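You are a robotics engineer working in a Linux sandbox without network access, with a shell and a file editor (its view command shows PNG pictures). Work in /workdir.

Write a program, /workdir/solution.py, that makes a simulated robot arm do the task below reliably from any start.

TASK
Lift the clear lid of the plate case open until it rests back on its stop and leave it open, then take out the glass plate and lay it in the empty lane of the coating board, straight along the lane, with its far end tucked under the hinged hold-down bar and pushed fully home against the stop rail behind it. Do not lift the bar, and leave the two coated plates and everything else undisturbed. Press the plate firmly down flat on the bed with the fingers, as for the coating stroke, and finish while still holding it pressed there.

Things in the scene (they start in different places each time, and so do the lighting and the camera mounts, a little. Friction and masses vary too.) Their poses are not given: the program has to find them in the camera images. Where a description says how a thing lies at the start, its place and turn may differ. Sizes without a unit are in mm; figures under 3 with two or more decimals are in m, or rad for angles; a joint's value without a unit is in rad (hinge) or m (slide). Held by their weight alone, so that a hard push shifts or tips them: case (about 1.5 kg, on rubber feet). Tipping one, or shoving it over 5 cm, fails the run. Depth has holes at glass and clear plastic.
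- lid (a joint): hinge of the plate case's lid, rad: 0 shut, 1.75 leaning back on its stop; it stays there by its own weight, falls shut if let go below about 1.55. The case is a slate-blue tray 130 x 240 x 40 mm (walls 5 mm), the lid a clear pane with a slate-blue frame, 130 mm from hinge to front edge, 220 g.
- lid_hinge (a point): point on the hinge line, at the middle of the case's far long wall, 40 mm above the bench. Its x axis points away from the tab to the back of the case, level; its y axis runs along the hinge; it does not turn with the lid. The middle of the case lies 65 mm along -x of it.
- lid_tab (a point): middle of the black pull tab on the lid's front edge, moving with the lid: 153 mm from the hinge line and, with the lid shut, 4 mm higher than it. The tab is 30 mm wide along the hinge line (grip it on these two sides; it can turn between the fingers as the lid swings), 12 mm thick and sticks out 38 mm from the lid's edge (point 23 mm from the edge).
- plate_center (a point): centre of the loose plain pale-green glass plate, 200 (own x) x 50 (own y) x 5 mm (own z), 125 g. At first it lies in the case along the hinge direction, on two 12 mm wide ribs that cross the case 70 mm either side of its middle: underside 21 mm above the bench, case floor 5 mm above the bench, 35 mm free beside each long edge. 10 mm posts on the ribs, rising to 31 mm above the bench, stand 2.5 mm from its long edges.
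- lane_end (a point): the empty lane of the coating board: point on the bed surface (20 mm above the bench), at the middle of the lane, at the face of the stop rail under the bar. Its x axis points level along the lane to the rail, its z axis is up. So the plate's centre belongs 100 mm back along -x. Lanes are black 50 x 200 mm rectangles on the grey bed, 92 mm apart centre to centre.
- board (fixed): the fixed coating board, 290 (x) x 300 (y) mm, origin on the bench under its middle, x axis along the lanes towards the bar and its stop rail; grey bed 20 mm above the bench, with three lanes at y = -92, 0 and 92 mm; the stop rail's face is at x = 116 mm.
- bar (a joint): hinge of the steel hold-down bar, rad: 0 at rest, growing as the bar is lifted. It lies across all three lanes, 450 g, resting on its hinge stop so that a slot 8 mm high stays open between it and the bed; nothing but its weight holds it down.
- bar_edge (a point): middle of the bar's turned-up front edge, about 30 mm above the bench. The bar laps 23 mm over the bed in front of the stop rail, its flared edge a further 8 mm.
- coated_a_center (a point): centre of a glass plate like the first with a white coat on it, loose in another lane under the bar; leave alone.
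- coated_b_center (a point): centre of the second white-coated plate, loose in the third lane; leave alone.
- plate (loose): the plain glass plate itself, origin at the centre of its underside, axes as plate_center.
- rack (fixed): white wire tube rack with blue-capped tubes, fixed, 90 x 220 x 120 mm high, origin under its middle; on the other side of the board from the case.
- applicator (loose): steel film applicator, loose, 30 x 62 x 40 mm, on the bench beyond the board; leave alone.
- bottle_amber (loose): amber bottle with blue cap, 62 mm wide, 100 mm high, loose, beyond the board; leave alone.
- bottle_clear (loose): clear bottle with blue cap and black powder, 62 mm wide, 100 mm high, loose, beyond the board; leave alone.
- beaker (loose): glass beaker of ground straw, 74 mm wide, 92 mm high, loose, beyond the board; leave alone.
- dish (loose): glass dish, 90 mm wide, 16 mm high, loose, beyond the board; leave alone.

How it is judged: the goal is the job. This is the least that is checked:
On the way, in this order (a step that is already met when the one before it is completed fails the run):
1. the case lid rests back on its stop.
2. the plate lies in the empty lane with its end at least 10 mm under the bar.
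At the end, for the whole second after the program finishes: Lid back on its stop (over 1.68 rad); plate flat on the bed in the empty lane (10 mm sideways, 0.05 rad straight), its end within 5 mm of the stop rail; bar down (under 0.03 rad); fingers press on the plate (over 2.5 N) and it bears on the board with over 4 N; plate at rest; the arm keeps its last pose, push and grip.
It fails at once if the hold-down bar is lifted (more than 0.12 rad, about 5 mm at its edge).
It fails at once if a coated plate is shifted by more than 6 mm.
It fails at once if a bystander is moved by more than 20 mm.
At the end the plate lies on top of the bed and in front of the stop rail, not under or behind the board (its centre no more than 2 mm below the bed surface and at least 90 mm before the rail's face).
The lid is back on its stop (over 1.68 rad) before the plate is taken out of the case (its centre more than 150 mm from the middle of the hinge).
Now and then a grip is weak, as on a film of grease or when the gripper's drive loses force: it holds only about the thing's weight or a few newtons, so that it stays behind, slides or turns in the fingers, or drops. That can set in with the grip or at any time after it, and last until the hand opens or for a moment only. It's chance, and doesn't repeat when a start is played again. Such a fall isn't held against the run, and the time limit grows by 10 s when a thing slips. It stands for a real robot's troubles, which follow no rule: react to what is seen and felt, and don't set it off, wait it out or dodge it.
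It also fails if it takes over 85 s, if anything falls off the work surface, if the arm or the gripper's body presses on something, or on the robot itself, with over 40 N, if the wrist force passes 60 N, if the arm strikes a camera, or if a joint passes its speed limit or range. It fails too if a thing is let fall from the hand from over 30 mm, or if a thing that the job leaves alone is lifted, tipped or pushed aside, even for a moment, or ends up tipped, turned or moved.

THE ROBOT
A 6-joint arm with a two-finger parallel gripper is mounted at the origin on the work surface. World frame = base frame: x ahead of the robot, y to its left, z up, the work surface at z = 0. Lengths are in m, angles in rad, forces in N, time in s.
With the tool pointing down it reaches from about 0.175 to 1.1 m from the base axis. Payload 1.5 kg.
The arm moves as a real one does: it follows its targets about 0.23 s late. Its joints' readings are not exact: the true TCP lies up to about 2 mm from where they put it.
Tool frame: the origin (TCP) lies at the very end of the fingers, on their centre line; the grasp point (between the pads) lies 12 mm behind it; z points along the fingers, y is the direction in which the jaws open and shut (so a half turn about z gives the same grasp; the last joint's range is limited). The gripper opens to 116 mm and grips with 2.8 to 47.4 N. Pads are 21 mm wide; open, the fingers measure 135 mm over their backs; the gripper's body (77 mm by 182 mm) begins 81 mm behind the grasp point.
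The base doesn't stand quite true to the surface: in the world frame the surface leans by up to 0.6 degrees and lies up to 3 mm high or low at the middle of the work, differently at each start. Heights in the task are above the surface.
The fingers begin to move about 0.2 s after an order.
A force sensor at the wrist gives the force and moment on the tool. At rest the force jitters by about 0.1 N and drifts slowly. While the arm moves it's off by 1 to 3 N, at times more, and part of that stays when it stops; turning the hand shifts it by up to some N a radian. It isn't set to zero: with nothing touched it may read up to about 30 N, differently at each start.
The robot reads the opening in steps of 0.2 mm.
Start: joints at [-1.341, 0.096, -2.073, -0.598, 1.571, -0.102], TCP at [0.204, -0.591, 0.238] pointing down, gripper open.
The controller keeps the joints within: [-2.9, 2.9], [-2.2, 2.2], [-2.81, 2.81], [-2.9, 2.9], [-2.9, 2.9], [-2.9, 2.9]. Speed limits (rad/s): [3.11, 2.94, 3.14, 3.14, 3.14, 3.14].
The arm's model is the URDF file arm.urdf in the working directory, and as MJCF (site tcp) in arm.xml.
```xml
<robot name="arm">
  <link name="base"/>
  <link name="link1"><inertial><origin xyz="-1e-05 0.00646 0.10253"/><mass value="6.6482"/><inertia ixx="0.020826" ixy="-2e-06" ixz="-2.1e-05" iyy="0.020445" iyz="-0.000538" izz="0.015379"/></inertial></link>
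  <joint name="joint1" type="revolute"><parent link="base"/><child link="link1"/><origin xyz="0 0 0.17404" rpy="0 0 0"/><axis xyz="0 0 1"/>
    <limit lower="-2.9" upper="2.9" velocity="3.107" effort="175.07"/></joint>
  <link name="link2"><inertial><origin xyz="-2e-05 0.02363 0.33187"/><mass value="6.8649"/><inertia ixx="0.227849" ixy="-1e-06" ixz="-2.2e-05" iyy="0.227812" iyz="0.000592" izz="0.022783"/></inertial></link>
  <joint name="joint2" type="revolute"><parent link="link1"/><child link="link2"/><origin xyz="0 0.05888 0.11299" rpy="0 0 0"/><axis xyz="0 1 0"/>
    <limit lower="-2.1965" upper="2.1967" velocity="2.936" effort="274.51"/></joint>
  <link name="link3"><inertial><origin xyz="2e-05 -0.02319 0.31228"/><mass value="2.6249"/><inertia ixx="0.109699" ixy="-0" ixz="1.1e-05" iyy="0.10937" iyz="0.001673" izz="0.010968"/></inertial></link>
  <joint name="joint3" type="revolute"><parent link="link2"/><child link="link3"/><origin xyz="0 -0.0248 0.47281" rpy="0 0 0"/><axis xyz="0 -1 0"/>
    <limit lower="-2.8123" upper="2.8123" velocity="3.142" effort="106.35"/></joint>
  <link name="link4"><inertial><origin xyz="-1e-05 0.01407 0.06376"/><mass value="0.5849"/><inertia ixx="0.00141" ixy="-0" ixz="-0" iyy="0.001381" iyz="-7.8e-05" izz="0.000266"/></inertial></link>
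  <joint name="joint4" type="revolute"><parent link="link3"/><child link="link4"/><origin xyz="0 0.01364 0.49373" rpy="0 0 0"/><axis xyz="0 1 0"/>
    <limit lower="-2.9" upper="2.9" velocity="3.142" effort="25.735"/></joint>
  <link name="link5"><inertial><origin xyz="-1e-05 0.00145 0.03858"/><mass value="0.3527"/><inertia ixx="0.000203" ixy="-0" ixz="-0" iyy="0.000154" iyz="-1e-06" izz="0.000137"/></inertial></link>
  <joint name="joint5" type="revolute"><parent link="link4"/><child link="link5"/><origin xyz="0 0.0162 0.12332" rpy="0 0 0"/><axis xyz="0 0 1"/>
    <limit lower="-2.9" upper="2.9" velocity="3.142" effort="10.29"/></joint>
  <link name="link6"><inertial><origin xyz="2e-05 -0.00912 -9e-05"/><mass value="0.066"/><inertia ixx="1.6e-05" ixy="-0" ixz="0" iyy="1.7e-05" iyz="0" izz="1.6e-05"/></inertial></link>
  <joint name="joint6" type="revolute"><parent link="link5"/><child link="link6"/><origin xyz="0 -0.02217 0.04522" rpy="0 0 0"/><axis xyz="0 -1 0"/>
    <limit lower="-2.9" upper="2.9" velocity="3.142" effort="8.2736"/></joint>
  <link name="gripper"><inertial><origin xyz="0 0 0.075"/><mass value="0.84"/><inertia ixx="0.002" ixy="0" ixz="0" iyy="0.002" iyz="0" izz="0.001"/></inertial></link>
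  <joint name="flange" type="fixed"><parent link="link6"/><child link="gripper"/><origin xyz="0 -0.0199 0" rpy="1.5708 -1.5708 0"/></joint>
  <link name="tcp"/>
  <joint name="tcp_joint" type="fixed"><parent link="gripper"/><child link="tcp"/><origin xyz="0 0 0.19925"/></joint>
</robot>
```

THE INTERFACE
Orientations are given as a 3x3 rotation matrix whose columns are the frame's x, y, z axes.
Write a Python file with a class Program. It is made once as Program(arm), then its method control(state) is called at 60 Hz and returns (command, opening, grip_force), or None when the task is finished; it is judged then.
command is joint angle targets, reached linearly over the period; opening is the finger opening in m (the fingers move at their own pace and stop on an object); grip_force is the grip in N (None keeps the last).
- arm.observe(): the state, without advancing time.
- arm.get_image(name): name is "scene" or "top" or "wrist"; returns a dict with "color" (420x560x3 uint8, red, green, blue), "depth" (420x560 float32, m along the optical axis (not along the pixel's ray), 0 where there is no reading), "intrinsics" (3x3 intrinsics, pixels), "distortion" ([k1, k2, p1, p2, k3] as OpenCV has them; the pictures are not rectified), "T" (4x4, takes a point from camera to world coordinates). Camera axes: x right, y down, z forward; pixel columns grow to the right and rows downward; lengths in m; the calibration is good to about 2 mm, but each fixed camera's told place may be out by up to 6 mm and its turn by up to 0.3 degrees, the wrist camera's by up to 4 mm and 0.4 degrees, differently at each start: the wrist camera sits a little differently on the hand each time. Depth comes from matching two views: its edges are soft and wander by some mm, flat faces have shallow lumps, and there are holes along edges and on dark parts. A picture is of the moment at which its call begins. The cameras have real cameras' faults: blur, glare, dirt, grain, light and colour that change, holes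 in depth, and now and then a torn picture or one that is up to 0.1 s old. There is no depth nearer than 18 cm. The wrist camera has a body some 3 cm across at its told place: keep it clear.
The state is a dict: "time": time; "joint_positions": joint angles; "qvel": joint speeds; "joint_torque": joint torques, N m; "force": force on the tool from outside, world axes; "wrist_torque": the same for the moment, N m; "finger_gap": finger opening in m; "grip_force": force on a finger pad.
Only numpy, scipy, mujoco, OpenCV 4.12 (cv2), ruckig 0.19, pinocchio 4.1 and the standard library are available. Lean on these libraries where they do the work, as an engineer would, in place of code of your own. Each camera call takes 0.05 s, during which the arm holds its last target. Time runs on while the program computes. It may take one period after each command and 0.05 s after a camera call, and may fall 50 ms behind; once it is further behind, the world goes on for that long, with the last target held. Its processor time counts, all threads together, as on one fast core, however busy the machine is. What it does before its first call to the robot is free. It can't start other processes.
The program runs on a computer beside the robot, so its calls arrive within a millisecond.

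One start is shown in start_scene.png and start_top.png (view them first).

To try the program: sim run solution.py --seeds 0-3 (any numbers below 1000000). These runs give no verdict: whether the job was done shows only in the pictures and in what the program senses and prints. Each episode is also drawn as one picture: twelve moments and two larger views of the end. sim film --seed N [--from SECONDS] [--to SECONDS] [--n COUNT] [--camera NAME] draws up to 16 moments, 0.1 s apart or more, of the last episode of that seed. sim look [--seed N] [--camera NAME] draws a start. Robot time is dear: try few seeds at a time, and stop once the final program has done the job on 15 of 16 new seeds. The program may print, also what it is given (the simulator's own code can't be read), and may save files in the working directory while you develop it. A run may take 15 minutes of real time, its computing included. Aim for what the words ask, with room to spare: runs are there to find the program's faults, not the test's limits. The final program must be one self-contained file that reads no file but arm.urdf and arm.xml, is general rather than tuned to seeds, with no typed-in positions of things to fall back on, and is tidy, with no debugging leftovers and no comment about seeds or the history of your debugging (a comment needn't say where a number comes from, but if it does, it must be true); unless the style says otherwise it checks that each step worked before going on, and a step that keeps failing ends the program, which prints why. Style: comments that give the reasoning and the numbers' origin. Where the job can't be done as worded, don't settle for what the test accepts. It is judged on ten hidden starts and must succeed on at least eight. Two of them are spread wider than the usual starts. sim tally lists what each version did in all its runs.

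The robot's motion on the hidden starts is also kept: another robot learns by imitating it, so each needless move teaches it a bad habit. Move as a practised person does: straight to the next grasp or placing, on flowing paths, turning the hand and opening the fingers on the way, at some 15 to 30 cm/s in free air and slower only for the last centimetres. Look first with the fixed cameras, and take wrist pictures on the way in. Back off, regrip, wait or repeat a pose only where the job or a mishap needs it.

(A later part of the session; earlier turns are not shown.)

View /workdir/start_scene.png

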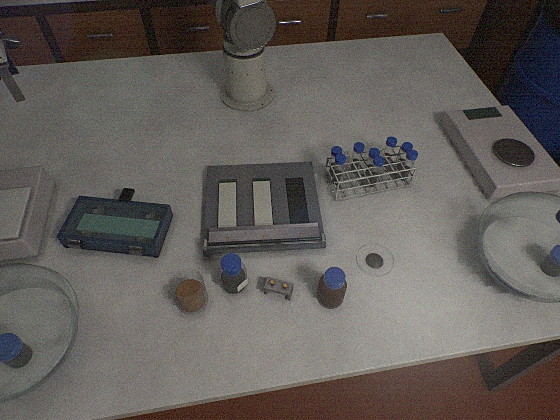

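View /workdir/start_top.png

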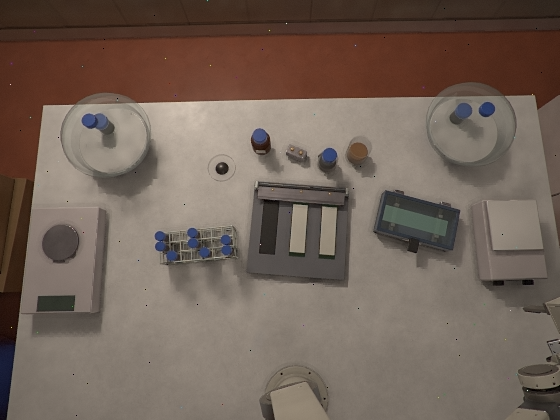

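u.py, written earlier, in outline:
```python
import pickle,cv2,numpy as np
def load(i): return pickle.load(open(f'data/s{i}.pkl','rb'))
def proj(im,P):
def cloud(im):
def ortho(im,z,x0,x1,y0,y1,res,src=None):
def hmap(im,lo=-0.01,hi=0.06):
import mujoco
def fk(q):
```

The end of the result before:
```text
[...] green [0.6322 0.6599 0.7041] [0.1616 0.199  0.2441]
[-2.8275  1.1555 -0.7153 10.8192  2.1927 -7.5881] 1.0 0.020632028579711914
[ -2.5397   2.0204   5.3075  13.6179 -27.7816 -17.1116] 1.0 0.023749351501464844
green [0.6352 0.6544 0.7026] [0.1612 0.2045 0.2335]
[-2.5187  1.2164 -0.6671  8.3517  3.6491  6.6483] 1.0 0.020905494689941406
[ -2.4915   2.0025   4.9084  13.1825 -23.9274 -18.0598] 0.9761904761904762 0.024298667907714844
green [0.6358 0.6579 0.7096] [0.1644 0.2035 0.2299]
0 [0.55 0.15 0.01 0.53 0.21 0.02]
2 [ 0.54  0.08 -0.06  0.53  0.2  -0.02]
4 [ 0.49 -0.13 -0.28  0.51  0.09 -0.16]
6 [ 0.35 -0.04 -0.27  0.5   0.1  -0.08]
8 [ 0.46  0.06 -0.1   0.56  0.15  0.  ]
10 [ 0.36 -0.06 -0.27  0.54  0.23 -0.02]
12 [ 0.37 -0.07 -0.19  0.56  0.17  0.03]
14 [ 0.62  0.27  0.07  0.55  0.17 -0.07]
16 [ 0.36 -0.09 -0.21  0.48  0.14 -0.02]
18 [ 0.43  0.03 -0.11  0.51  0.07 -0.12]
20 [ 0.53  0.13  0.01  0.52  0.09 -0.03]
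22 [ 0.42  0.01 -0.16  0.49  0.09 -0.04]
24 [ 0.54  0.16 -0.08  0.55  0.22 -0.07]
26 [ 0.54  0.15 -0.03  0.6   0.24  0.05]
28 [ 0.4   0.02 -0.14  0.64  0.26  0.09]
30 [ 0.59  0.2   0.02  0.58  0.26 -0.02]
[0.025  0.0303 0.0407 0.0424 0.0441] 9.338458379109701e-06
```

```bash
cd /workdir; cat > solution.py <<'E'
"""Open the plate case, lay the glass plate in the empty lane, push it home and press it down.

The fixed cameras find the case and the board to within a centimetre. The wrist camera, first
calibrated on the hand's own fingers, refines each target to about a millimetre on the way in.
Glass and clear plastic leave sharp holes in the depth pictures, whatever the light, so most
outlines are fitted to those holes.

Three things shape the motion:
- The gripper's housing reaches 91 mm to each side, but the plate lies 65 mm from the hinge. The
  hand therefore leans away from the open lid as it takes the plate.
- The plate then sits askew in the fingers and would not enter the 8 mm slot. It is set down short
  of the bar, let settle flat, and gripped again for the slide.
- The arm is stiff and heavy: fingertips that meet something rigid gave about 5 N for each mm/s.
  So they stay just off the bed, and only the final press is a rigid contact, made very slowly.

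Poses are 4x4 matrices in the bench frame: the base frame, levelled to the work surface. A hand
pose has its origin at the TCP, x as the tool's, y along the jaws' travel and z up the fingers.
Shapes are written in mm; everything else is in m, rad, N and s.
"""
from collections import Counter
from itertools import product

import cv2
import mujoco
import numpy as np
from numpy.linalg import inv, norm
from ruckig import InputParameter, Ruckig, Trajectory
from scipy.optimize import least_squares
from scipy.spatial.transform import Rotation

cv2.setNumThreads(1)

MM = 1e-3
PERIOD = 1 / 60

# From the task description.
LID_STOP = 1.75
HINGE_HEIGHT = 40 * MM
TAB = np.array([-153, 0, 4]) * MM  # from the hinge line, lid shut
TAB_WIDTH = 30 * MM
PAD_DEPTH = 12 * MM  # from the fingertips to the grasp point
PLATE_IN_CASE = np.array([-65, 0, 23.5]) * MM
PLATE_WIDTH = 50 * MM
PLATE_THICKNESS = 5 * MM
BED = 20 * MM
LANES = (-92, 0, 92)  # mm
HOME = 16 * MM  # the plate's centre when its end meets the rail: 116 - 100

# Chosen.
SET_DOWN = -32 * MM  # the plate's centre at set-down: its end is 17 mm short of the bar's edge
TIP_HEIGHT = 2 * MM  # off the bed despite 1 mm of joint stiction, yet 3 mm down the plate's edge
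CARRY_HEIGHT = 72 * MM  # the housing (112 mm higher) then passes over the open lid's 170 mm edge
LOOK_HEIGHT = 125 * MM  # keeps the case outside the wrist camera's 18 cm blind range
TAB_GRIP = 6.0  # the lid needs 1 N, and the tab must turn freely without dragging the case
PLATE_GRIP = 10.0  # the plate weighs 1.2 N; slipping in this grip also cushions it at the rail
PRESS = (10.0, 25.0)  # firm, yet far from the wrist's 60 N
TRIES = 4  # for each step


class Failure(Exception):
    """The job cannot go on."""


class Mishap(Exception):
    """A step did not work; the job goes on from the step `resume`."""

    def __init__(self, why, resume):
        super().__init__(why)
        self.resume = resume


# ---------------------------------------------------------------------------------- geometry

def frame(x=0.0, y=0.0, z=0.0, yaw=0.0, pitch=0.0, roll=0.0):
    T = np.eye(4)
    T[:3, :3] = Rotation.from_euler("ZYX", [yaw, pitch, roll]).as_matrix()
    T[:3, 3] = x, y, z
    return T


def coords(T):
    """The inverse of frame()."""
    return np.r_[T[:3, 3], Rotation.from_matrix(T[:3, :3]).as_euler("ZYX")]


def apply(T, points):
    return np.asarray(points) @ T[:3, :3].T + T[:3, 3]


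def at_height(T, z):
    return frame(z=z - T[2, 3]) @ T


def median_pose(poses):
    return poses[0] @ frame(*np.median([coords(inv(poses[0]) @ T) for T in poses], axis=0))


def boxes(*extents):
    """Boxes (x0, x1, y0, y1, z0, z1), each as its centre and three half-edge vectors."""
    spans = np.reshape(extents, (-1, 3, 2)) * MM
    return np.array([np.vstack([s.mean(1), np.diag(s[:, 1] - s[:, 0]) / 2]) for s in spans]).reshape(-1, 4, 3)


def placed(T, shape):
    moved = shape @ T[:3, :3].T
    moved[:, 0] += T[:3, 3]
    return moved


def clearance(first, second):
    """Least gap between two sets of boxes, by separating axes: never more than the true gap."""
    a, b = np.repeat(first, len(second), 0), np.tile(second, (len(first), 1, 1))
    edges = np.concatenate([a[:, 1:], b[:, 1:]], 1)
    units = edges / norm(edges, axis=2, keepdims=True)
    axes = np.concatenate([units, np.cross(units[:, :3, None], units[:, None, 3:]).reshape(-1, 9, 3)], 1)
    size = norm(axes, axis=2)
    gaps = abs(axes @ (a[:, 0] - b[:, 0])[..., None])[..., 0] - abs(axes @ edges.transpose(0, 2, 1)).sum(2)
    return np.where(size > 1e-3, gaps / np.maximum(size, 1e-3), -np.inf).max(1).min()


# The case's frame lies on the bench under the middle of the hinge, the lid's on the hinge line.
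CASE = boxes((-130, 0, -120, 120, 0, 5), (-130, -125, -120, 120, 0, 40), (-5, 0, -120, 120, 0, 40),
             *[(-130, 0, y - 2.5, y + 2.5, 0, 40) for y in (-117.5, 117.5)],
             *[(-125, -5, y - 6, y + 6, 0, 21) for y in (-70, 70)],
             *[(x - 5, x + 5, y - 6, y + 6, 0, 31) for x in (-97.5, -32.5) for y in (-70, 70)])
OPEN_LID = placed(frame(z=HINGE_HEIGHT, pitch=LID_STOP),
                  boxes((-130, 0, -120, 120, 0, 8), (-168, -130, -15, 15, -2, 10)))
BOARD = boxes((-145, 145, -150, 150, 0, 20), (85, 145, -150, 150, 20, 45))
PLATE = boxes((-100, 100, -25, 25, -2.5, 2.5))
# Measured in the scene camera: the stated 77 x 182 mm body is a 46 mm thick housing that begins
# 112 mm above the tips, and a narrow fitting on one side. The third box is the wrist camera.
HOUSING = boxes((-23, 23, -91, 91, 112, 199), (-54, -23, -30, 30, 93, 199), (62, 102, -8, 32, 159, 199))


def finger_sweep(opening):
    """The room the 9.5 mm thick fingers need between this opening and the plate's edges."""
    back = opening / MM / 2 + 9.5
    return boxes((-10.5, 10.5, 25, back, 0, 112), (-10.5, 10.5, -back, -25, 0, 112))


# ------------------------------------------------------------------------------------ vision

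class View:
    """One picture, with the camera's pose T."""

    _rays = {}

    def __init__(self, image, T):
        self.color, self.depth, self.T = image["color"], image["depth"], T
        self.K = np.asarray(image["intrinsics"], float)
        self.distortion = np.asarray(image["distortion"], float)

    def project(self, points):
        """Pixels of points; as cv2.projectPoints, without the cost of its Jacobian."""
        local = apply(inv(self.T), points)
        x, y = (local[..., i] / np.maximum(local[..., 2], 0.01) for i in (0, 1))
        k1, k2, p1, p2, k3 = self.distortion
        r = x * x + y * y
        radial = 1 + r * (k1 + r * (k2 + r * k3))
        u = x * radial + 2 * p1 * x * y + p2 * (r + 2 * x * x)
        v = y * radial + 2 * p2 * x * y + p1 * (r + 2 * y * y)
        return np.stack([self.K[0, 0] * u + self.K[0, 2], self.K[1, 1] * v + self.K[1, 2]], -1)

    def sample(self, signal, points):
        return read_pixels(signal, self.project(points))

    def cloud(self, step=1):
        """The point seen by every step-th pixel, NaN where there is no depth."""
        key = self.K.tobytes(), step
        if key not in self._rays:
            v, u = np.mgrid[:self.depth.shape[0]:step, :self.depth.shape[1]:step].astype(float)
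            xy = cv2.undistortPoints(np.dstack([u, v]).reshape(-1, 1, 2), self.K, self.distortion)
            self._rays[key] = np.dstack([xy.reshape(*u.shape, 2), np.ones_like(u)])
        depth = self.depth[::step, ::step, None]
        return apply(self.T, self._rays[key] * np.where(depth > 0, depth, np.nan))

    def plane(self, level, gate, noise):
        """(a, b, c) of the face z = ax + by + c that lies within `gate` of `level`, or None."""
        p = self.cloud(5).reshape(-1, 3)
        p = p[(abs(p[:, 2] - level) < gate) & (abs(p[:, 0] - 0.5) < 0.4) & (abs(p[:, 1]) < 0.65)]
        if len(p) < 200:
            return None
        A = np.c_[p[:, :2], np.ones(len(p))]
        error = p[:, 2] - np.percentile(p[:, 2], 35)  # below the median: things lie on the face
        keep = abs(error) < 3 * noise
        for _ in range(4):
            plane = np.linalg.lstsq(A[keep], p[keep, 2], rcond=None)[0]
            error = p[:, 2] - A @ plane
            keep = abs(error) < 2.5 * error[keep].std()
        return plane

    def darkness(self):
        grey = cv2.cvtColor(self.color, cv2.COLOR_RGB2GRAY).astype(np.float32)
        return -grey / max(float(np.percentile(grey[::8, ::8], 75)), 1.0)

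    def holes(self):
        return (self.depth == 0).astype(np.float32)

    def green(self):
        """1 on the pale-green plate, 0 elsewhere. In sample pictures the plate scored 0.55 to 0.75
        over the grey majority of the picture, the blue case about 0.2."""
        r, g, b = cv2.split(cv2.GaussianBlur(self.color.astype(np.float32), (0, 0), 0.8))
        score = 4 * (g - 0.75 * r - 0.25 * b) / (g + 20)
        return np.clip((score - np.float32(np.median(score[::8, ::8])) - 0.25) / 0.2, 0, 1)

    def glass(self):
        """The plate's hole in the depth, told from other holes by its colour."""
        return self.holes() * cv2.dilate(self.green(), np.ones((3, 3)))


def read_pixels(signal, pixels):
    grid = np.asarray(pixels, np.float32).reshape(-1, pixels.shape[-2], 2)
    values = cv2.remap(signal, grid, None, cv2.INTER_LINEAR, borderValue=np.nan)
    return values.reshape(pixels.shape[:-1])


def rectangle(x0, x1, y0, y1, z):
    """Sides -y, +x, +y, -x of a level rectangle, running anticlockwise."""
    corners = np.array([[x0, y0, z], [x1, y0, z], [x1, y1, z], [x0, y1, z]]) * MM
    return np.stack([corners, np.roll(corners, -1, 0)], 1)


def patch(x0, x1, y0, y1, z):
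    x, y = np.meshgrid(np.linspace(x0, x1, 7), np.linspace(y0, y1, 7))
    return np.dstack([x, y, np.full_like(x, z)]) * MM


def strips_of(segments):
    """Cut segments into strips about 12 mm long, of five points each."""
    strips = []
    for a, b in segments:
        count = max(1, round(norm(b - a) / (12 * MM)))
        share = (np.arange(count)[:, None] + np.linspace(0.1, 0.9, 5)) / count
        strips.append(a + share[..., None] * (b - a))
    return np.concatenate(strips)


def find_edges(view, signal, strips, reach):
    """Across each strip, find the steepest fall of the signal from its left to its right.
    Returns whether there is one, the strip's normal in the picture and the edge's place along it."""
    pixels = view.project(strips)
    along = pixels[:, -1] - pixels[:, 0]
    normal = np.c_[-along[:, 1], along[:, 0]] / norm(along, axis=1)[:, None]
    steps = np.arange(-reach - 1.5, reach + 1.6, 0.5)
    profile = read_pixels(signal, pixels[:, :, None] + steps[:, None] * normal[:, None, None]).mean(1)
    fall = np.nan_to_num(profile[:, :-4] - profile[:, 4:])
    fall[:, 1:-1] = (fall[:, :-2] + 2 * fall[:, 1:-1] + fall[:, 2:]) / 4
    best = fall[:, 1:-1].argmax(1) + 1
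    before, peak, after = (fall[np.arange(len(best)), best + k] for k in (-1, 0, 1))
    found = (peak > 0.05) & (peak >= before) & (peak >= after)
    offset = steps[best + 2] + 0.25 * (after - before) / np.maximum(2 * peak - before - after, 1e-6)
    return found, normal, (pixels[:, 2] * normal).sum(1) + offset


def fit_outline(view, parts, guess, spread, reaches=(12, 4)):
    """Move a thing until its outline lies on the picture's edges.

    parts: (signal, segments) pairs, the signal being higher to the left of each segment.
    spread: how far each of the guess's six coordinates may be out; 0 keeps it as it is.
    reaches: search widths in pixels, coarse to fine.
    Returns the pose and the share of the outline that ends within 1.5 pixels of an edge."""
    spread = np.asarray(spread, float)
    free = spread > 0
    strips = [strips_of(segments) for _, segments in parts]
    middles = np.concatenate(strips)[:, 2]

    def pose(x):
        change = np.zeros(6)
        change[free] = x * spread[free]
        return guess @ frame(*change)

    def misses(x):
        return ((view.project(apply(pose(x), middles)) * normal).sum(1) - place)[found]

    def residuals(x, scale):  # Cauchy loss on the edges only; the guess pulls like a spring
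        e = misses(x) / scale
        return np.r_[np.sign(e) * np.sqrt(np.log1p(e * e)), x]

    x = np.zeros(free.sum())
    for reach in reaches:
        edges = [find_edges(view, signal, apply(pose(x), s), reach) for (signal, _), s in zip(parts, strips)]
        found, normal, place = (np.concatenate(column) for column in zip(*edges))
        x = least_squares(residuals, x, args=(reach / 4,), max_nfev=6, xtol=1e-2).x
    return pose(x), np.sum(abs(misses(x)) < 1.5) / len(middles)


ON_THE_LEVEL = (0.01, 0.01, 0, 0.05, 0, 0)
ANYHOW = (0.02, 0.02, 0.02, 0.1, 0.3, 0.3)


def fit_mount(image, tool, gap):
    """Correction to the wrist camera's told pose that puts the fingers where they are seen.
    The outline was measured on the average of 32 start pictures."""
    y = gap / MM / 2
    lines = np.array([[(10.2, y, -0.5), (-10.2, y, -0.5)], [(-10.2, y, -0.5), (-10.2, y, -50)],  # pad
                      [(10.5, y + 10.3, -75), (10.5, y + 8.5, 0)], [(10.5, y + 8.5, 0), (10.5, y + 2.5, 0)],
                      [(-10.5, y + 3, -55), (-10.5, y + 3, -80)]]) * MM
    outline = apply(inv(image["T"]) @ tool, np.concatenate([lines, lines[:, ::-1] * [1, -1, 1]]))
    view = View(image, np.eye(4))
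    seen, score = fit_outline(view, [(view.darkness(), outline)], np.eye(4), [0.003] * 3 + [0.004] * 3, (11, 5, 2.5))
    return inv(seen), score


def fit_case(view, guess):
    """By the hole of the shut lid's pane, whose size was measured in wrist pictures."""
    return fit_outline(view, [(view.holes(), rectangle(-119.5, -10.5, -108.5, 108.5, 46))], guess, ON_THE_LEVEL)


def fit_board(view, guess, lane, close):
    """By the lanes, which cast no shadows to mislead the fit. From close by the held plate hides
    the black lane, but the coated plates' bare glass ends show, up to the bar's edge."""
    dark = view.darkness()
    coated = [y for y in LANES if y != lane]
    parts = [(-dark, np.concatenate([rectangle(-72, 65, y - 23.3, y + 23.3, 25.5)[[0, 2, 3]] for y in coated]))]
    if close:
        ends = [(rectangle(-84, 0, y - 22, y + 22, 25)[3], rectangle(0, 85, y - 22, y + 22, 30)[1]) for y in coated]
        parts.append((view.holes(), np.concatenate(ends)))
    else:
        parts.append((dark, rectangle(-84, 75, lane - 25, lane + 25, 20)[[0, 2, 3]]))
    return fit_outline(view, parts, guess, ON_THE_LEVEL)


def fit_plate(view, signal, guess, spread, reaches=(12, 4), start=-100, end=100):
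    """By its silhouette between x = start and end (mm): a side's lower edge where the camera
    sees that side, else its upper edge. Only true ends count."""
    x, y, _ = apply(inv(guess), view.T[:3, 3]) / MM
    side_seen = np.array([y < -25, x > 100, y > 25, x < -100])[:, None, None]
    outline = np.where(side_seen, rectangle(start, end, -25, 25, -2.5), rectangle(start, end, -25, 25, 2.5))
    return fit_outline(view, [(signal, outline[[True, end == 100, True, start == -100]])], guess, spread, reaches)


CELL = 2 * MM
MAP_X, MAP_Y = np.meshgrid(np.arange(0.1, 0.9, CELL), np.arange(-0.7, 0.7, CELL))


def plan_view(view, signal, z):
    """The signal as a map of the work area, true to scale for things at height z."""
    return view.sample(signal, np.dstack([MAP_X, MAP_Y, np.full_like(MAP_X, z)]))


def blobs(mask, close, least):
    """Pose (x along the length), length and width (mm) of each patch on a map, largest first.
    Gaps under `close` cells are filled, then parts narrower than `least` cells dropped."""
    mask = mask.astype(np.uint8)
    for operation, size in (cv2.MORPH_CLOSE, close), (cv2.MORPH_OPEN, least):
        mask = cv2.morphologyEx(mask, operation, cv2.getStructuringElement(cv2.MORPH_ELLIPSE, (size, size)))
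    contours = cv2.findContours(mask, cv2.RETR_EXTERNAL, cv2.CHAIN_APPROX_SIMPLE)[0]
    for contour in sorted(contours, key=cv2.contourArea, reverse=True):
        (u, v), size, angle = cv2.minAreaRect(contour)
        yaw = np.radians(angle + (90 if size[0] < size[1] else 0))
        length, width = (np.sort(size)[::-1] + 1) * CELL / MM
        yield frame(MAP_X[0, 0] + u * CELL, MAP_Y[0, 0] + v * CELL, 0, yaw), length, width


def find_case(view):
    """The pane is a hole of about 220 x 110 mm; the black tab marks the case's front."""
    dark = view.darkness()

    def tab_contrast(T):
        left, middle, right = (view.sample(dark, apply(T, patch(-163, -148, y - 8, y + 8, 48))).mean()
                               for y in (-32, 0, 32))
        return 2 * middle - left - right

    for pane, length, width in blobs(plan_view(view, view.holes(), 0.046) > 0.5, 1, 9):
        if abs(length - 220) < 20 and abs(width - 110) < 15:
            ways = [pane @ frame(yaw=turn) @ frame(0.065) for turn in (np.pi / 2, -np.pi / 2)]
            case, score = fit_case(view, max(ways, key=tab_contrast))
            if score > 0.6:
                return case
    return None


def find_board(view):
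    """The bed is a raised square; the bar, higher still, marks its far side. Returns pose and lane."""
    height, dark = view.cloud()[..., 2].astype(np.float32), view.darkness()
    raised = plan_view(view, height, BED)
    for bed, length, width in blobs((raised > 0.011) & (raised < 0.04), 7, 21):
        if abs(length - 305) < 25 and abs(width - 295) < 25:
            ways = [bed @ frame(yaw=k * np.pi / 2) for k in range(4)]
            board = max(ways, key=lambda T: np.nanmedian(view.sample(height, apply(T, patch(95, 125, -120, 120, 33)))))
            lane = max(LANES, key=lambda y: view.sample(dark, apply(board, patch(-50, 50, y - 12, y + 12, 22))).mean())
            board, score = fit_board(view, board, lane, close=False)
            if score > 0.6:
                return board, lane
    return None


def find_tall_things(view):
    """Boxes around whatever could meet the carried plate: the rack, bottles, instruments."""
    p = view.cloud().reshape(-1, 3)
    p = p[(p[:, 2] > 0.06) & (p[:, 2] < 0.15) & (norm(p[:, :2], axis=1) > 0.2)]
    cells = np.round((p[:, [1, 0]] - [MAP_Y[0, 0], MAP_X[0, 0]]) / CELL).astype(int)
    mask = np.zeros(MAP_X.shape, bool)
    mask[tuple(cells[((cells >= 0) & (cells < mask.shape)).all(1)].T)] = True
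    pad = 12  # a bottle shows only its cap, about this much narrower on each side
    return [placed(T, boxes((-length / 2 - pad, length / 2 + pad, -width / 2 - pad, width / 2 + pad, 0, 120)))
            for T, length, width in blobs(mask, 21, 5)]


def find_plate(view):
    """A plate that lies anywhere, at any slant. Returns its pose and the fit's score."""
    glass = view.glass()
    for T, length, width in blobs(plan_view(view, glass, 0.025) > 0.5, 3, 7):
        if 130 < length < 260 and 30 < width < 75:
            rough, _ = fit_plate(view, glass, at_height(T, 0.025), ANYHOW, (24, 12))
            return fit_plate(view, glass, rough, ANYHOW, (6, 3))
    return None, 0.0


# ------------------------------------------------------------------------------------ motion

class Stroke:
    """One smooth rest-to-rest movement along path(0..1), timed by ruckig."""

    def __init__(self, path, speed, start):
        steps = np.diff([path(s) for s in np.linspace(0, 1, 13)], axis=0)
        # A radian counts as 0.2 m, which keeps the wrist near half its speed limit.
        self.length = max(norm(steps[:, :3], axis=1).sum(), 0.2 * norm(steps[:, 3:], axis=1).sum(), 1e-5)
        request = InputParameter(1)
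        request.target_position = [self.length]
        request.max_velocity, request.max_acceleration, request.max_jerk = [speed], [0.8], [5.0]
        self.timing = Trajectory(1)
        Ruckig(1).calculate(request, self.timing)
        self.path, self.start, self.end = path, start, start + self.timing.duration

    def share(self, t):
        return self.timing.at_time(np.clip(t - self.start, 0, self.timing.duration))[0][0] / self.length

    def offset(self, t):
        return self.path(self.share(t)) - self.path(0.0)


class Hand:
    """Moves the hand by strokes that add up, so that one flows into the next and a correction
    can be laid over a movement under way. The methods that wait are generators, one yield a period."""

    TOOL = np.diag([1.0, -1.0, -1.0, 1.0])  # between the hand's frame and the tool's
    SETTLE = 0.35  # the arm's 0.23 s lag, and the tail of it

    def __init__(self, arm):
        self.model = mujoco.MjModel.from_xml_path("arm.xml")
        self.data = mujoco.MjData(self.model)
        self.bench = np.eye(4)
        self.state = arm.observe()
        self.q = np.array(self.state["joint_positions"])
        self.force = np.array(self.state["force"])
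        self.clock = 0.0
        self.opening, self.grip = self.gap, TAB_GRIP
        self.hold(coords(self.pose))

    def tool(self, q):
        self.data.qpos[:] = q
        mujoco.mj_kinematics(self.model, self.data)
        T, tcp = np.eye(4), self.data.site("tcp")
        T[:3, :3], T[:3, 3] = tcp.xmat.reshape(3, 3), tcp.xpos
        return T

    @property
    def pose(self):
        return inv(self.bench) @ self.tool(self.state["joint_positions"]) @ self.TOOL

    @property
    def gap(self):
        return self.state["finger_gap"]

    def sense(self, state):
        # Strokes run on through a camera call, but never leap after a longer hold-up.
        self.clock += min(state["time"] - self.state["time"], 0.1)
        self.state = state
        self.force += 0.5 * (state["force"] - self.force)

    def target(self, t):
        return self.base + sum(stroke.offset(t) for stroke in self.strokes)

    def command(self):
        for stroke in [s for s in self.strokes if s.end < self.clock]:
            self.base = self.base + stroke.offset(stroke.end)
            self.strokes.remove(stroke)
        want, J = self.bench @ frame(*self.target(self.clock + PERIOD)) @ self.TOOL, np.zeros((6, 6))
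        for _ in range(3):  # Newton steps from the last solution
            T = self.tool(self.q)
            mujoco.mj_comPos(self.model, self.data)
            mujoco.mj_jacSite(self.model, self.data, J[:3], J[3:], self.data.site("tcp").id)
            error = np.r_[want[:3, 3] - T[:3, 3], Rotation.from_matrix(want[:3, :3] @ T[:3, :3].T).as_rotvec()]
            self.q = self.q + np.linalg.solve(J.T @ J + 1e-6 * np.eye(6), J.T @ error)
        self.q = np.clip(self.q, self.model.jnt_range[:, 0] + 0.02, self.model.jnt_range[:, 1] - 0.02)
        return self.q, self.opening, self.grip

    def hold(self, where):
        self.base, self.goal, self.strokes = where.copy(), where.copy(), []

    def brake(self):
        """Stop in free air: the arm's lag rounds this off."""
        self.hold(self.target(self.clock))

    def halt(self):
        """Stop at a touch: take back the distance by which the target is ahead of the arm."""
        self.hold(np.r_[self.pose[:3, 3], self.target(self.clock)[3:]])

    def follow(self, path, speed):
        self.strokes.append(Stroke(path, speed, self.clock))
        self.goal = self.goal + path(1.0) - path(0.0)
        return self.strokes[-1]

    def shift(self, change, speed):
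        change = np.pad(change, (0, 6 - len(change)))
        return self.follow(lambda s: s * change, speed)

    def move(self, T, speed):
        return self.shift(coords(T) - self.goal, speed)

    def until(self, time, stop=lambda: False):
        """Wait; True if `stop` cut the wait short."""
        while self.clock < time:
            if stop():
                return True
            yield
        return False

    def pause(self, seconds, stop=lambda: False):
        return (yield from self.until(self.clock + seconds, stop))

    def arrive(self, stop=lambda: False, settle=SETTLE):
        return (yield from self.until(max((s.end + settle for s in self.strokes), default=0.0), stop))

    def resistance(self, direction=None):
        """A gauge of the force against `direction` (or of any force), zeroed now: the sensor's
        own zero is unknown and shifts as the hand turns."""
        zero = self.force.copy()
        if direction is None:
            return lambda: norm(self.force - zero)
        return lambda: (zero - self.force) @ direction

    def land(self, stop=lambda: False):
        """Finish a descent, halting at a touch; True if there was one or `stop` ended it. The wait
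        is short, as the arm settles during the 0.2 s the fingers take to answer the next order."""
        push = self.resistance([0, 0, -1])
        cut_short = yield from self.arrive(lambda: push() > 6 or stop(), settle=0.2)  # twice the sensor's error
        if cut_short:
            self.halt()
        return cut_short

    def feel(self, direction, distance, speed, force):
        """Creep along `direction` until something resists with `force`; True if it does."""
        push = self.resistance(direction)
        self.shift(distance * np.asarray(direction), speed)
        touched = yield from self.arrive(lambda: push() > force)
        if touched:
            self.halt()
        return touched

    def close_on(self, width, grip):
        """Grip; True if something of that width is between the pads."""
        self.opening, self.grip = width - 20 * MM, grip
        yield from self.pause(1.0, lambda: self.gap < width + 1.5 * MM)
        yield from self.pause(0.12)
        return abs(self.gap - width) < 3 * MM

    def lost(self, width):
        """The fingers close in as soon as what they held is gone."""
        return self.gap < width - 6 * MM

    def release(self, width, opening):
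        self.opening = opening
        yield from self.pause(1.0, lambda: self.gap > width + 3 * MM)


# --------------------------------------------------------------------------------------- job

class Program:
    def __init__(self, arm):
        self.arm, self.hand = arm, Hand(arm)
        self.mount, self.mount_score = np.eye(4), 0.0  # the wrist camera's calibration
        self.case = self.board = self.lane = self.tall_things = None
        self.case_refined = False
        self.plate_strayed = False  # it may no longer lie on its ribs
        self.held = None  # the plate's pose in the hand
        self.laid = None  # (x, y) of its centre on the board
        self.hold_at = 0.0  # where along it the hand grips for the slide
        self.steps = self.job()

    def control(self, state):
        self.hand.sense(state)
        try:
            next(self.steps)
        except StopIteration:
            return None
        except Failure as why:
            print(f"Stopped at {state['time']:.1f} s: {why}")
            return None
        self.hand.sense(self.arm.observe())  # pictures and planning may have taken time
        return self.hand.command()

    def job(self):
        self.survey()
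        steps = [self.open_lid, self.take_plate, self.lay_plate, self.push_home, self.press]
        index, failures = 0, Counter()
        while index < len(steps):
            try:
                yield from steps[index]()
                index += 1
            except Mishap as mishap:
                failures[index] += 1
                if failures[index] >= TRIES:
                    raise Failure(f"{steps[index].__name__} failed {TRIES} times; last: {mishap}")
                print(f"At {self.hand.state['time']:.1f} s: {mishap}; trying again")
                index = steps.index(mishap.resume)

    # ---- looking

    def survey(self):
        """Find the bench, the case, the board and its empty lane with the fixed cameras."""
        for _ in range(TRIES):
            views = [View(image, image["T"]) for image in map(self.arm.get_image, ("top", "scene"))]
            planes = [view.plane(0.0, 0.025, 3 * MM) for view in views]
            if any(plane is None for plane in planes):
                continue
            benches = [frame(z=c, pitch=-a, roll=b) for a, b, c in planes]
            for view, bench in zip(views, benches):  # each by its own bench, which cancels its height error
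                view.T = inv(bench) @ view.T
            cases = [case for case in map(find_case, views) if case is not None]
            boards = [board for board in map(find_board, views) if board is not None]
            # The cameras may each be 12 mm out, so they differ by at most twice that.
            if cases and boards and boards[0][1] == boards[-1][1] and \
                    norm(cases[0][:2, 3] - cases[-1][:2, 3]) < 0.025:
                break
        else:
            raise Failure("the fixed cameras do not show the case and the board with an empty lane")
        self.case, self.board = median_pose(cases), median_pose([board for board, _ in boards])
        self.lane = boards[0][1]
        self.tall_things = find_tall_things(views[0])
        self.hand.bench = median_pose(benches)
        self.hand.hold(coords(self.hand.pose))
        self.wrist_view()

    def wrist_view(self):
        """A wrist picture. Until the fingers have been seen clearly, it also calibrates the camera."""
        state, image = self.arm.observe(), self.arm.get_image("wrist")
        tool = self.hand.tool(state["joint_positions"])
        if self.mount_score < 0.7:
            mount, score = fit_mount(image, tool, state["finger_gap"])
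            if score > self.mount_score:
                self.mount, self.mount_score = mount, score
        view = View(image, inv(self.hand.bench) @ image["T"] @ self.mount)
        view.hand = inv(self.hand.bench) @ tool @ Hand.TOOL
        return view

    def refine(self, fit, guess, level, above):
        """Measure a thing in three wrist pictures while the hand sinks towards it. Its origin lies
        `above` the face at height `level`. Returns its pose, or None, and the last picture.

        A late picture was taken from higher up, so it shows everything too low but hardly displaced
        sideways: hence the median place and the greatest height."""
        poses = []
        for _ in range(3):
            view = self.wrist_view()
            face = view.plane(level, 0.012, 1 * MM)
            if face is not None:
                pose, score = fit(view, at_height(guess, face @ [*guess[:2, 3], 1] + above))
                if score > 0.5:
                    poses.append(pose)
            yield from self.hand.pause(0.09)
        return (at_height(median_pose(poses), max(T[2, 3] for T in poses)) if poses else None), view

    def search_plate(self):
        """Rise clear and find a plate that has been dropped or pushed."""
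        hand = self.hand
        hand.move(at_height(frame(*hand.goal), LOOK_HEIGHT + 0.02), 0.2)
        for _ in range(TRIES):
            yield from hand.arrive()
            plate, score = find_plate(self.wrist_view())
            if score > 0.7:
                return plate
            if plate is None:  # outside the wrist camera's view: the fixed cameras say where to look
                images = map(self.arm.get_image, ("scene", "top"))
                plate, _ = max((find_plate(View(image, inv(hand.bench) @ image["T"])) for image in images),
                               key=lambda found: found[1])
            if plate is not None:  # look again with the whole plate between the fingers
                hand.move(frame(*plate[:2, 3], LOOK_HEIGHT + 0.02, coords(self.facing_out(plate))[3]), 0.2)
            yield from hand.pause(0.2)
        raise Failure("the plate is nowhere to be seen")

    # ---- planning

    def obstacles(self):
        coated = boxes(*[(-84, 116, y - 25, y + 25, 20, 25.5) for y in LANES if y != self.lane])
        return np.concatenate([placed(self.case, np.concatenate([CASE, OPEN_LID])),
                               placed(self.board, np.concatenate([BOARD, coated])), *self.tall_things])

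    def bench_height(self, T):
        """The bench's height under T, between what was measured at the case and at the board."""
        to_case, to_board = (norm((T - thing)[:2, 3]) for thing in (self.case, self.board))
        return (self.case[2, 3] * to_board + self.board[2, 3] * to_case) / (to_case + to_board)

    def on_bed(self, x, y, z):
        return self.board @ frame(x, y, BED + z)

    @staticmethod
    def facing_out(plate):
        """The plate's pose or its half turn, whichever keeps the last joint nearer mid-range."""
        return plate if plate[:2, 0] @ plate[:2, 3] > 0 else plate @ frame(yaw=np.pi)

    def plan_grasp(self, plate):
        """The most central, upright and deep grasp for which the hand has room.
        Returns the hand's pose on the plate and the opening to come in with."""
        bench = placed(frame(z=self.bench_height(plate)), boxes((0, 1000, -800, 800, -50, 0)))
        obstacles = np.concatenate([self.obstacles(), bench])
        leans = np.radians(sorted(np.arange(-12, 12.1, 1.5), key=abs))
        for along, lean in product((0, 0.02, -0.02, 0.04, -0.04), leans):
            axis = frame(along, roll=lean)
            if clearance(placed(plate @ axis @ frame(z=-6 * MM), HOUSING), obstacles) < 5 * MM:
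                continue
            # The higher fingertip must reach 3 mm past the plate's upper edge.
            least = 0.5 * PLATE_WIDTH * abs(np.sin(lean)) - 0.5 * PLATE_THICKNESS + 3 * MM
            for depth, opening in product(np.linspace(max(6 * MM, least), least, 5), (0.07, 0.06)):
                grasp = axis @ frame(z=-depth)
                if clearance(placed(plate @ grasp, finger_sweep(opening)), obstacles) > 1.4 * MM:
                    return grasp, opening
        raise Failure("the plate lies where the fingers cannot get round it")

    def plan_slide(self):
        """Over an outer lane the housing overhangs the board by 33 mm and may meet the open lid's
        corner. Returns the y at which to lay and slide the plate, and where along it to grip, so
        that the housing passes inside the corner and ends up before or behind it."""
        lid, lane = placed(self.case, OPEN_LID), self.lane * MM

        def clear(x0, x1, y):
            return all(clearance(placed(self.on_bed(x, y, TIP_HEIGHT), HOUSING), lid) > 6 * MM
                       for x in np.linspace(x0, x1, 4))

        # The grip stays 20 mm from the plate's near end, and the fingers 15 mm from the bar.
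        for hold_at in sorted(np.arange(-0.08, 0.041, 0.01).round(3), key=abs):
            if clear(HOME + hold_at - 0.006, HOME + hold_at + 0.004, lane):
                # 20 mm inwards still leaves 9 mm between the finger and the next plate.
                for y in lane - np.sign(lane) * np.arange(0, 21, 4) * MM:
                    if clear(SET_DOWN + min(hold_at, 0), HOME + max(hold_at, 0), y):
                        return y, hold_at
        raise Failure("the open lid leaves the gripper no room over the empty lane")

    def plan_carry(self, start, end):
        """The flattest curve that draws the plate out from the lid and brings it in along the lane,
        turning it on the way, with 10 mm to spare all round."""
        load = np.concatenate([HOUSING, finger_sweep(PLATE_WIDTH), placed(self.held, PLATE)])
        obstacles = self.obstacles()
        reach = min(1.0, norm(end[:2] - start[:2]) / 0.25)

        def curve(bulge, turn_from, turn_to):
            out, into = start[:3] - bulge * self.case[:3, 0], end[:3] - bulge * self.board[:3, 0]

            def path(s):
                place = (1 - s) ** 3 * start[:3] + 3 * s * (1 - s) * ((1 - s) * out + s * into) + s ** 3 * end[:3]
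                u = np.clip((s - turn_from) / (turn_to - turn_from), 0, 1)
                return np.r_[place, start[3:] + u * u * (3 - 2 * u) * (end[3:] - start[3:])]
            return path

        for bulge, turn in product((0.06 * reach, 0.1, 0.14, 0.18), ((0, 0.9), (0.2, 1), (0, 0.65))):
            path = curve(bulge, *turn)
            if all(clearance(placed(frame(*path(s)), load), obstacles) > 10 * MM for s in np.linspace(0.05, 1, 20)):
                return path
        raise Failure("there is no clear way from the plate to the lane")

    # ---- steps

    def open_lid(self):
        """Grip the tab by its sides and swing it round the hinge, the hand pointing down throughout."""
        hand = self.hand
        grasp = frame(TAB[0], 0, HINGE_HEIGHT + TAB[2] - PAD_DEPTH)
        hand.opening = 2 * TAB_WIDTH
        travel = hand.move(at_height(self.case @ grasp, 0.075 if self.case_refined else LOOK_HEIGHT), 0.3)
        yield from hand.until(travel.end - 0.25)
        hand.move(self.case @ grasp, 0.1)
        if not self.case_refined:
            yield from hand.until(travel.end + 0.15)
            case, _ = yield from self.refine(fit_case, self.case, self.case[2, 3], 0.0)
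            if case is None or self.mount_score < 0.5:
                hand.brake()
                raise Mishap("the wrist camera does not show the lid and the fingers clearly", self.open_lid)
            # The fixed cameras misplace the board much as they misplace the case.
            self.board = frame(*(case - self.case)[:3, 3]) @ self.board
            self.case, self.case_refined = case, True
            hand.move(self.case @ grasp, 0.1)
        if (yield from hand.land()) or not (yield from hand.close_on(TAB_WIDTH, TAB_GRIP)):
            self.case_refined = False
            yield from hand.release(TAB_WIDTH, 2 * TAB_WIDTH)
            raise Mishap("the fingers missed the tab", self.open_lid)

        # Ending 2 mm short of the stop lets the lid come to rest on it without levering the case.
        swing = LID_STOP - 0.015
        arc = hand.follow(lambda s: np.r_[apply(self.case @ frame(pitch=s * swing), TAB), 0, 0, 0], 0.18)
        strain = hand.resistance()
        cut_short = yield from hand.arrive(lambda: hand.lost(TAB_WIDTH) or strain() > 18, settle=0.2)
        if cut_short:
            hand.brake()
            self.case_refined = strain() < 10
        yield from hand.release(TAB_WIDTH, 0.07)
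        # From 1.55 rad the lid falls open by itself; take_plate sees whether it has.
        if cut_short and arc.share(hand.clock - 0.5) * swing < 1.45:
            raise Mishap("the lid slipped or jammed", self.open_lid)

    def take_plate(self):
        """Grip the plate across its width at its middle."""
        hand = self.hand
        if self.plate_strayed:
            plate = self.facing_out((yield from self.search_plate()))
        else:
            plate = self.facing_out(self.case @ frame(*PLATE_IN_CASE, yaw=np.pi / 2))
        grasp, hand.opening = self.plan_grasp(plate)

        # Draw the fingers off the tab before they turn and sink.
        change = coords(at_height(plate @ grasp, LOOK_HEIGHT)) - hand.goal
        across = hand.shift(change[:2], 0.2)
        yield from hand.pause(0.0 if self.plate_strayed else 0.3)
        turn = hand.shift(change * [0, 0, 1, 1, 1, 1], 0.32)
        overhead = max(across.end, turn.end)
        yield from hand.until(overhead - 0.2)
        if self.plate_strayed:  # its surroundings are less well known: measure it from a standstill
            yield from hand.until(overhead + Hand.SETTLE)
        else:
            hand.move(plate @ grasp, 0.1)
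            yield from hand.until(overhead + 0.15)
        spread, bench = ANYHOW if self.plate_strayed else ON_THE_LEVEL, self.bench_height(plate)
        seen, view = yield from self.refine(lambda v, guess: fit_plate(v, v.glass(), guess, spread),
                                            plate, bench, plate[2, 3] - bench)
        # A shut pane would blank out the depth of the case's floor.
        if not self.plate_strayed and view.sample(view.holes(), apply(self.case, patch(-118, -98, -55, 55, 5))).mean() > 0.9:
            hand.brake()
            raise Mishap("the lid is not open", self.open_lid)
        if seen is None:
            self.plate_strayed = True
            hand.brake()
            raise Mishap("the plate is not where it should be", self.take_plate)
        grasp, hand.opening = self.plan_grasp(seen)
        hand.move(seen @ grasp, 0.1)

        self.plate_strayed = True
        if (yield from hand.land()):
            raise Mishap("the hand met something on its way down to the plate", self.take_plate)
        # Gripped off its middle, the plate needs a firmer hold not to swing down.
        if not (yield from hand.close_on(PLATE_WIDTH, PLATE_GRIP * (1 + abs(grasp[0, 3]) / 0.02))):
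            yield from hand.release(PLATE_WIDTH, 0.06)
            raise Mishap("the fingers missed the plate", self.take_plate)
        self.held = inv(grasp)

    def lay_plate(self):
        """Carry the plate to the lane and let it settle flat on the bed, short of the bar."""
        hand = self.hand
        strain = hand.resistance()

        def trouble():
            return hand.lost(PLATE_WIDTH) or strain() > 25

        def check():
            if hand.lost(PLATE_WIDTH):
                hand.brake()
                hand.opening = 0.07
                raise Mishap("the plate slipped out of the fingers", self.take_plate)
            if strain() > 25:
                hand.halt()
                raise Failure("the hand or the plate struck something while carrying")

        def set_down():
            return self.on_bed(SET_DOWN - self.held[0, 3], y, TIP_HEIGHT)

        y, self.hold_at = self.plan_slide()
        height = max(CARRY_HEIGHT, hand.goal[2] + 0.04)
        lift = hand.shift([0, 0, height - hand.goal[2]], 0.15)
        path = self.plan_carry(hand.goal.copy(), coords(at_height(set_down(), height)))
        yield from hand.until(lift.end - 0.3, trouble)  # by now above the case's walls
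        check()
        carry = hand.follow(path, 0.24)
        yield from hand.until(carry.end - 0.1, trouble)
        check()
        hand.move(frame(z=0.01) @ set_down(), 0.06)
        yield from hand.until(carry.end + 0.15, trouble)
        check()
        board, view = yield from self.refine(lambda v, guess: fit_board(v, guess, self.lane, close=True),
                                             self.board, self.board[2, 3] + BED, -BED)
        check()
        if board is None:
            hand.move(at_height(set_down(), height), 0.1)
            yield from hand.arrive()
            raise Mishap("the wrist camera does not show the lanes", self.lay_plate)
        self.board = board
        # The plate's far end shows whether it has slid along in the fingers.
        plate, score = fit_plate(view, view.glass(), view.hand @ self.held, (0.02, 0.002, 0, 0.01, 0, 0), (20, 4), start=20)
        if score > 0.8:
            self.held = inv(view.hand) @ plate
        y, self.hold_at = self.plan_slide()
        hand.move(set_down(), 0.06)
        yield from hand.land(trouble)
        check()
        yield from hand.release(PLATE_WIDTH, 0.058)
        self.laid = np.array([SET_DOWN, y])

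    def push_home(self):
        """Grip the flat plate by its edges and slide it under the bar until the rail stops it."""
        hand = self.hand
        x, y = self.laid
        # After a failed push the plate may lag behind; gripping further back allows a longer one.
        grip_pose = self.on_bed(x + self.hold_at, y, TIP_HEIGHT)
        if norm(coords(grip_pose)[:3] - hand.goal[:3]) > 0.5 * MM:
            hand.move(grip_pose, 0.08)
            if (yield from hand.land()):
                self.board = at_height(self.board, hand.pose[2, 3] - BED)
                hand.shift([0, 0, TIP_HEIGHT], 0.05)
                raise Mishap("the bed is higher than it looked", self.push_home)
        if not (yield from hand.close_on(PLATE_WIDTH, PLATE_GRIP)):
            yield from hand.release(PLATE_WIDTH, 0.058)
            self.board = frame(z=-0.7 * MM) @ self.board
            raise Mishap("the fingers closed above the plate", self.push_home)

        # Skim 0.7 mm over the bed, well inside the slot's 3 mm of play, so as not to drag on it.
        ahead, aside = self.board[:3, 0], self.board[:3, 1]
        rise = hand.pose[2, 3] + 0.7 * MM - hand.goal[2]
        run = max(HOME - 7 * MM - x, 0.0)
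        hand.shift([0, 0, rise], 0.05)
        push, scrape = hand.resistance(ahead), hand.resistance([0, 0, -1])
        hand.shift(run * ahead, 0.06)

        def blocked():
            return push() > 8 or scrape() > 25

        stuck = yield from hand.arrive(blocked, settle=0.0)
        if not stuck and abs(y - self.lane * MM) > 1 * MM:  # now past the lid's corner
            hand.shift((self.lane * MM - y) * aside, 0.05)
            stuck = yield from hand.arrive(blocked, settle=0.0)
        touched = stuck or (yield from hand.feel(ahead, HOME + 8 * MM - x - run, 0.015, 4.0))
        hand.halt()
        yield from hand.release(PLATE_WIDTH, 0.058)

        here = apply(inv(self.board), hand.pose[:3, 3])
        self.laid = np.array([min(here[0] - self.hold_at, HOME), here[1]])
        if not touched:
            raise Mishap("the plate slid in the fingers before the rail was felt", self.push_home)
        if stuck or self.laid[0] < HOME - 3 * MM:
            raise Mishap("the plate stuck short of the rail", self.push_home)

    def press(self):
        """Bring both fingertips onto the plate and leave them bearing down on it."""
        hand = self.hand
        top = self.board[2, 3] + BED + PLATE_THICKNESS
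        hand.shift([0, 0, top + 3.5 * MM - hand.goal[2]], 0.05)
        yield from hand.pause(1.5, lambda: hand.pose[2, 3] > top + 1.5 * MM)
        hand.opening = 0.024  # the tips then span 43 of the plate's 50 mm

        view, lane = self.wrist_view(), self.on_bed(HOME, self.lane * MM, PLATE_THICKNESS / 2)
        plate, score = fit_plate(view, view.green(), lane, (0, 0.01, 0, 0.05, 0, 0), start=self.hold_at / MM - 20, end=60)
        _, sideways, _, turn, _, _ = coords(inv(lane) @ plate)
        if score < 0.4 or abs(sideways) > 5 * MM or abs(turn) > 0.025:  # half of what is allowed
            yield from hand.release(PLATE_WIDTH, 0.066)
            raise Mishap("the plate does not lie straight in its lane", self.push_home)

        yield from hand.arrive(settle=0.1)
        push = hand.resistance([0, 0, -1])
        touched = yield from hand.feel([0, 0, -1], 7 * MM, 0.0035, 3.0)
        if not touched or abs(hand.pose[2, 3] - top) > 2.5 * MM:
            raise Failure("the fingertips did not find the plate lying flat on the bed")
        # The joints' stiction then holds whatever force has been reached.
        for _ in range(15):
            yield from hand.pause(0.3)
            if PRESS[0] < push() < PRESS[1]:
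                print(f"Done at {hand.state['time']:.1f} s: plate home, pressed with {push():.0f} N")
                return
            hand.shift([0, 0, 0.3 * MM * np.sign(push() - PRESS[0])], 0.01)
        raise Failure(f"the press stays at {push():.0f} N")
E
sed -i 's/h.pose,h.target/coords(h.pose),h.target/' wrap.txt
cat >> wrap.txt <<'E'
    def refine(s, fit, guess, level, above):
        sc=[]
        def f(v,g):
            T,k=fit(v,g); sc.append((round(k,2),round(T[2,3]*1e3,1))); return T,k
        T,v=yield from super().refine(f,guess,level,above)
        print('%.2f refine'%s.hand.state['time'],None if T is None else np.round(coords(inv(guess)@T)*1e3,1),str(sc).replace('np.float64',''),'z=%.0f'%(v.hand[2,3]*1e3))
        return T,v
    def plan_grasp(s,p):
        g,o=super().plan_grasp(p); print('  grasp',np.round(coords(g)*1e3,1),o,'plate',np.round(coords(p)*1e3)); return g,o
    def plan_slide(s):
        r=super().plan_slide()
        if abs(r[0]-s.lane*MM)>1e-4 or r[1]: print('  slide',r)
        return r
    def push_home(s):
        print('%.2f laid; held'%s.hand.state['time'],np.round(coords(s.held)*1e3,1))
        yield from super().push_home()
        print('%.2f home: hand-hold_at'%s.hand.state['time'],np.round((apply(inv(s.board),s.hand.pose[:3,3])-[s.hold_at,s.lane*MM,BED])*1e3,1))
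    def press(s):
        yield from super().press()
        print('  press height',np.round((apply(inv(s.board),s.hand.pose[:3,3])-[s.hold_at,s.lane*MM,BED])*1e3,1),'mount score',round(s.mount_score,2))
E
cat > t.py <<'E'
from u import *
import solution as S,time
class A:
    def __init__(s,d): s.d=d
    def observe(s): return s.d['state']
    def get_image(s,n): return s.d[n][0]
for i in range(32):
    p=S.Program(A(load(i)));t=time.time();p.survey();t1=time.time()-t
    pl=p.facing_out(p.case@S.frame(*S.PLATE_IN_CASE,yaw=np.pi/2));t=time.time();g,o=p.plan_grasp(pl);t2=time.time()-t;p.held=S.inv(g);o=[]
    for lane in S.LANES:
        p.lane=lane;t=time.time()
        try:
            y,h=p.plan_slide();a=S.coords(S.at_height(pl@g,.072));path=p.plan_carry(a,S.coords(p.on_bed(S.SET_DOWN,y,.052)))
            P=np.array([path(s) for s in np.linspace(0,1,30)]);o.append('%3.0f %3.0f L%.2f %.2fs|'%(y*1e3-lane,h*1e3,np.linalg.norm(np.diff(P[:,:2],axis=0),axis=1).sum()/np.linalg.norm(P[0,:2]-P[-1,:2]),time.time()-t))
        except S.Failure as e: o.append(str(e))
    print(i,'%.2f %.3f'%(t1,t2),round(p.mount_score,2),len(p.tall_things),np.round(S.coords(g)[[0,2,5]]*1e3),*o)
E
python3 t.py
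```

```text
0 0.39 0.005 1.0 8 [   0.   -6. -131.]   0  -0 L1.04 0.02s|   0  -0 L1.13 0.03s|   0  -0 L1.29 0.04s|
1 0.26 0.004 0.93 8 [  0.  -6. 131.]   0  -0 L1.49 0.06s|   0  -0 L1.36 0.03s|   0  -0 L1.11 0.02s|
2 0.23 0.003 1.0 8 [   0.   -6. -131.]   0  -0 L1.11 0.02s|   0  -0 L1.15 0.02s|   0  -0 L1.36 0.04s|
3 0.24 0.003 1.0 6 [  0.  -6. 131.]   0  -0 L1.13 0.01s|   0  -0 L1.09 0.01s|   0  -0 L1.06 0.01s|
4 0.18 0.003 1.0 7 [  0.  -6. 131.]   0  -0 L1.24 0.01s|   0  -0 L1.16 0.01s|   0  -0 L1.05 0.01s|
5 0.17 0.002 1.0 6 [   0.   -6. -131.]   0  -0 L1.04 0.01s|   0  -0 L1.06 0.01s|   0  -0 L1.09 0.01s|
6 0.18 0.002 1.0 7 [   0.   -6. -131.]   0  -0 L1.05 0.01s|   0  -0 L1.07 0.01s|   0  -0 L1.10 0.01s|
7 0.18 0.002 1.0 5 [   0.   -6. -131.]   0  -0 L1.13 0.01s|   0  -0 L1.31 0.02s|  -8  -0 L1.63 0.03s|
8 0.17 0.003 1.0 7 [  0.  -6. 131.]   0  -0 L1.13 0.01s|   0  -0 L1.09 0.01s|   0  -0 L1.06 0.01s|
9 0.20 0.005 1.0 7 [  0.  -6. 131.]  12  20 L1.51 0.05s|   0  -0 L1.21 0.02s|   0  -0 L1.14 0.02s|
10 0.18 0.002 1.0 6 [   0.   -6. -131.]   0  -0 L1.14 0.02s|   0  -0 L1.33 0.02s|  -8  10 L1.70 0.03s|
11 0.17 0.003 1.0 7 [  0.  -6. 131.]   0  -0 L1.08 0.01s|   0  -0 L1.06 0.01s|   0  -0 L1.04 0.01s|
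12 0.21 0.004 0.9 5 [   0.   -6. -131.]   0  -0 L1.05 0.01s|   0  -0 L1.08 0.01s|   0  -0 L1.12 0.01s|
13 0.21 0.004 1.0 8 [  0.  -6. 131.]   0  -0 L1.19 0.03s|   0  -0 L1.06 0.02s|   0  -0 L1.04 0.01s|
14 0.23 0.004 1.0 8 [   0.   -6. -131.]   0  -0 L1.04 0.01s|   0  -0 L1.05 0.01s|   0  -0 L1.07 0.01s|
15 0.23 0.004 1.0 5 [  0.  -6. 131.]   0  -0 L1.25 0.02s|   0  -0 L1.08 0.02s|   0  -0 L1.05 0.01s|
16 0.26 0.004 0.93 6 [  0.  -6. 131.]   0  -0 L1.24 0.03s|   0  -0 L1.07 0.02s|   0  -0 L1.05 0.01s|
17 0.25 0.004 1.0 7 [  0.  -6. 131.]   8  30 L1.51 0.04s|   0  -0 L1.34 0.04s|   0  -0 L1.24 0.03s|
18 0.26 0.003 1.0 5 [   0.   -6. -131.]   0  -0 L1.05 0.01s|   0  -0 L1.07 0.01s|   0  -0 L1.11 0.01s|
19 0.23 0.004 1.0 8 [  0.  -6. 131.]   0  -0 L1.11 0.01s|   0  -0 L1.08 0.01s|   0  -0 L1.05 0.01s|
20 0.24 0.003 0.93 7 [  0.  -6. 131.]   0  -0 L1.11 0.01s|   0  -0 L1.07 0.01s|   0  -0 L1.05 0.01s|
21 0.25 0.004 1.0 7 [   0.   -6. -131.]   0  -0 L1.04 0.01s|   0  -0 L1.13 0.02s|   0  -0 L1.30 0.03s|
22 0.22 0.002 1.0 5 [   0.   -6. -131.]   0  -0 L1.05 0.01s|   0  -0 L1.07 0.01s|   0  -0 L1.11 0.01s|
23 0.23 0.003 1.0 7 [   0.   -6. -131.]   0  -0 L1.04 0.01s|   0  -0 L1.06 0.02s|   0  -0 L1.18 0.02s|
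24 0.25 0.004 0.93 7 [  0.  -6. 131.]   0  -0 L1.21 0.02s|   0  -0 L1.06 0.02s|   0  -0 L1.05 0.01s|
25 0.24 0.003 1.0 5 [   0.   -6. -131.]   0  -0 L1.05 0.01s|   0  -0 L1.14 0.02s|   0  -0 L1.20 0.03s|
26 0.24 0.004 1.0 6 [   0.   -6. -131.]   0  -0 L1.05 0.01s|   0  -0 L1.07 0.01s|   0  -0 L1.11 0.01s|
27 0.25 0.004 1.0 7 [   0.   -6. -131.]   0  -0 L1.04 0.01s|   0  -0 L1.06 0.01s|   0  -0 L1.08 0.01s|
28 0.22 0.003 1.0 7 [  0.  -6. 131.]   0  -0 L1.08 0.01s|   0  -0 L1.05 0.01s|   0  -0 L1.04 0.01s|
29 0.22 0.002 1.0 7 [  0.  -6. 131.]   0  -0 L1.12 0.01s|   0  -0 L1.08 0.01s|   0  -0 L1.05 0.01s|
30 0.23 0.002 1.0 8 [   0.   -6. -131.]   0  -0 L1.14 0.02s|   0  -0 L1.20 0.02s|   0 -10 L1.33 0.02s|
31 0.20 0.002 1.0 6 [   0.   -6. -131.]   0  -0 L1.05 0.01s|   0  -0 L1.07 0.01s|   0  -0 L1.24 0.01s|
```

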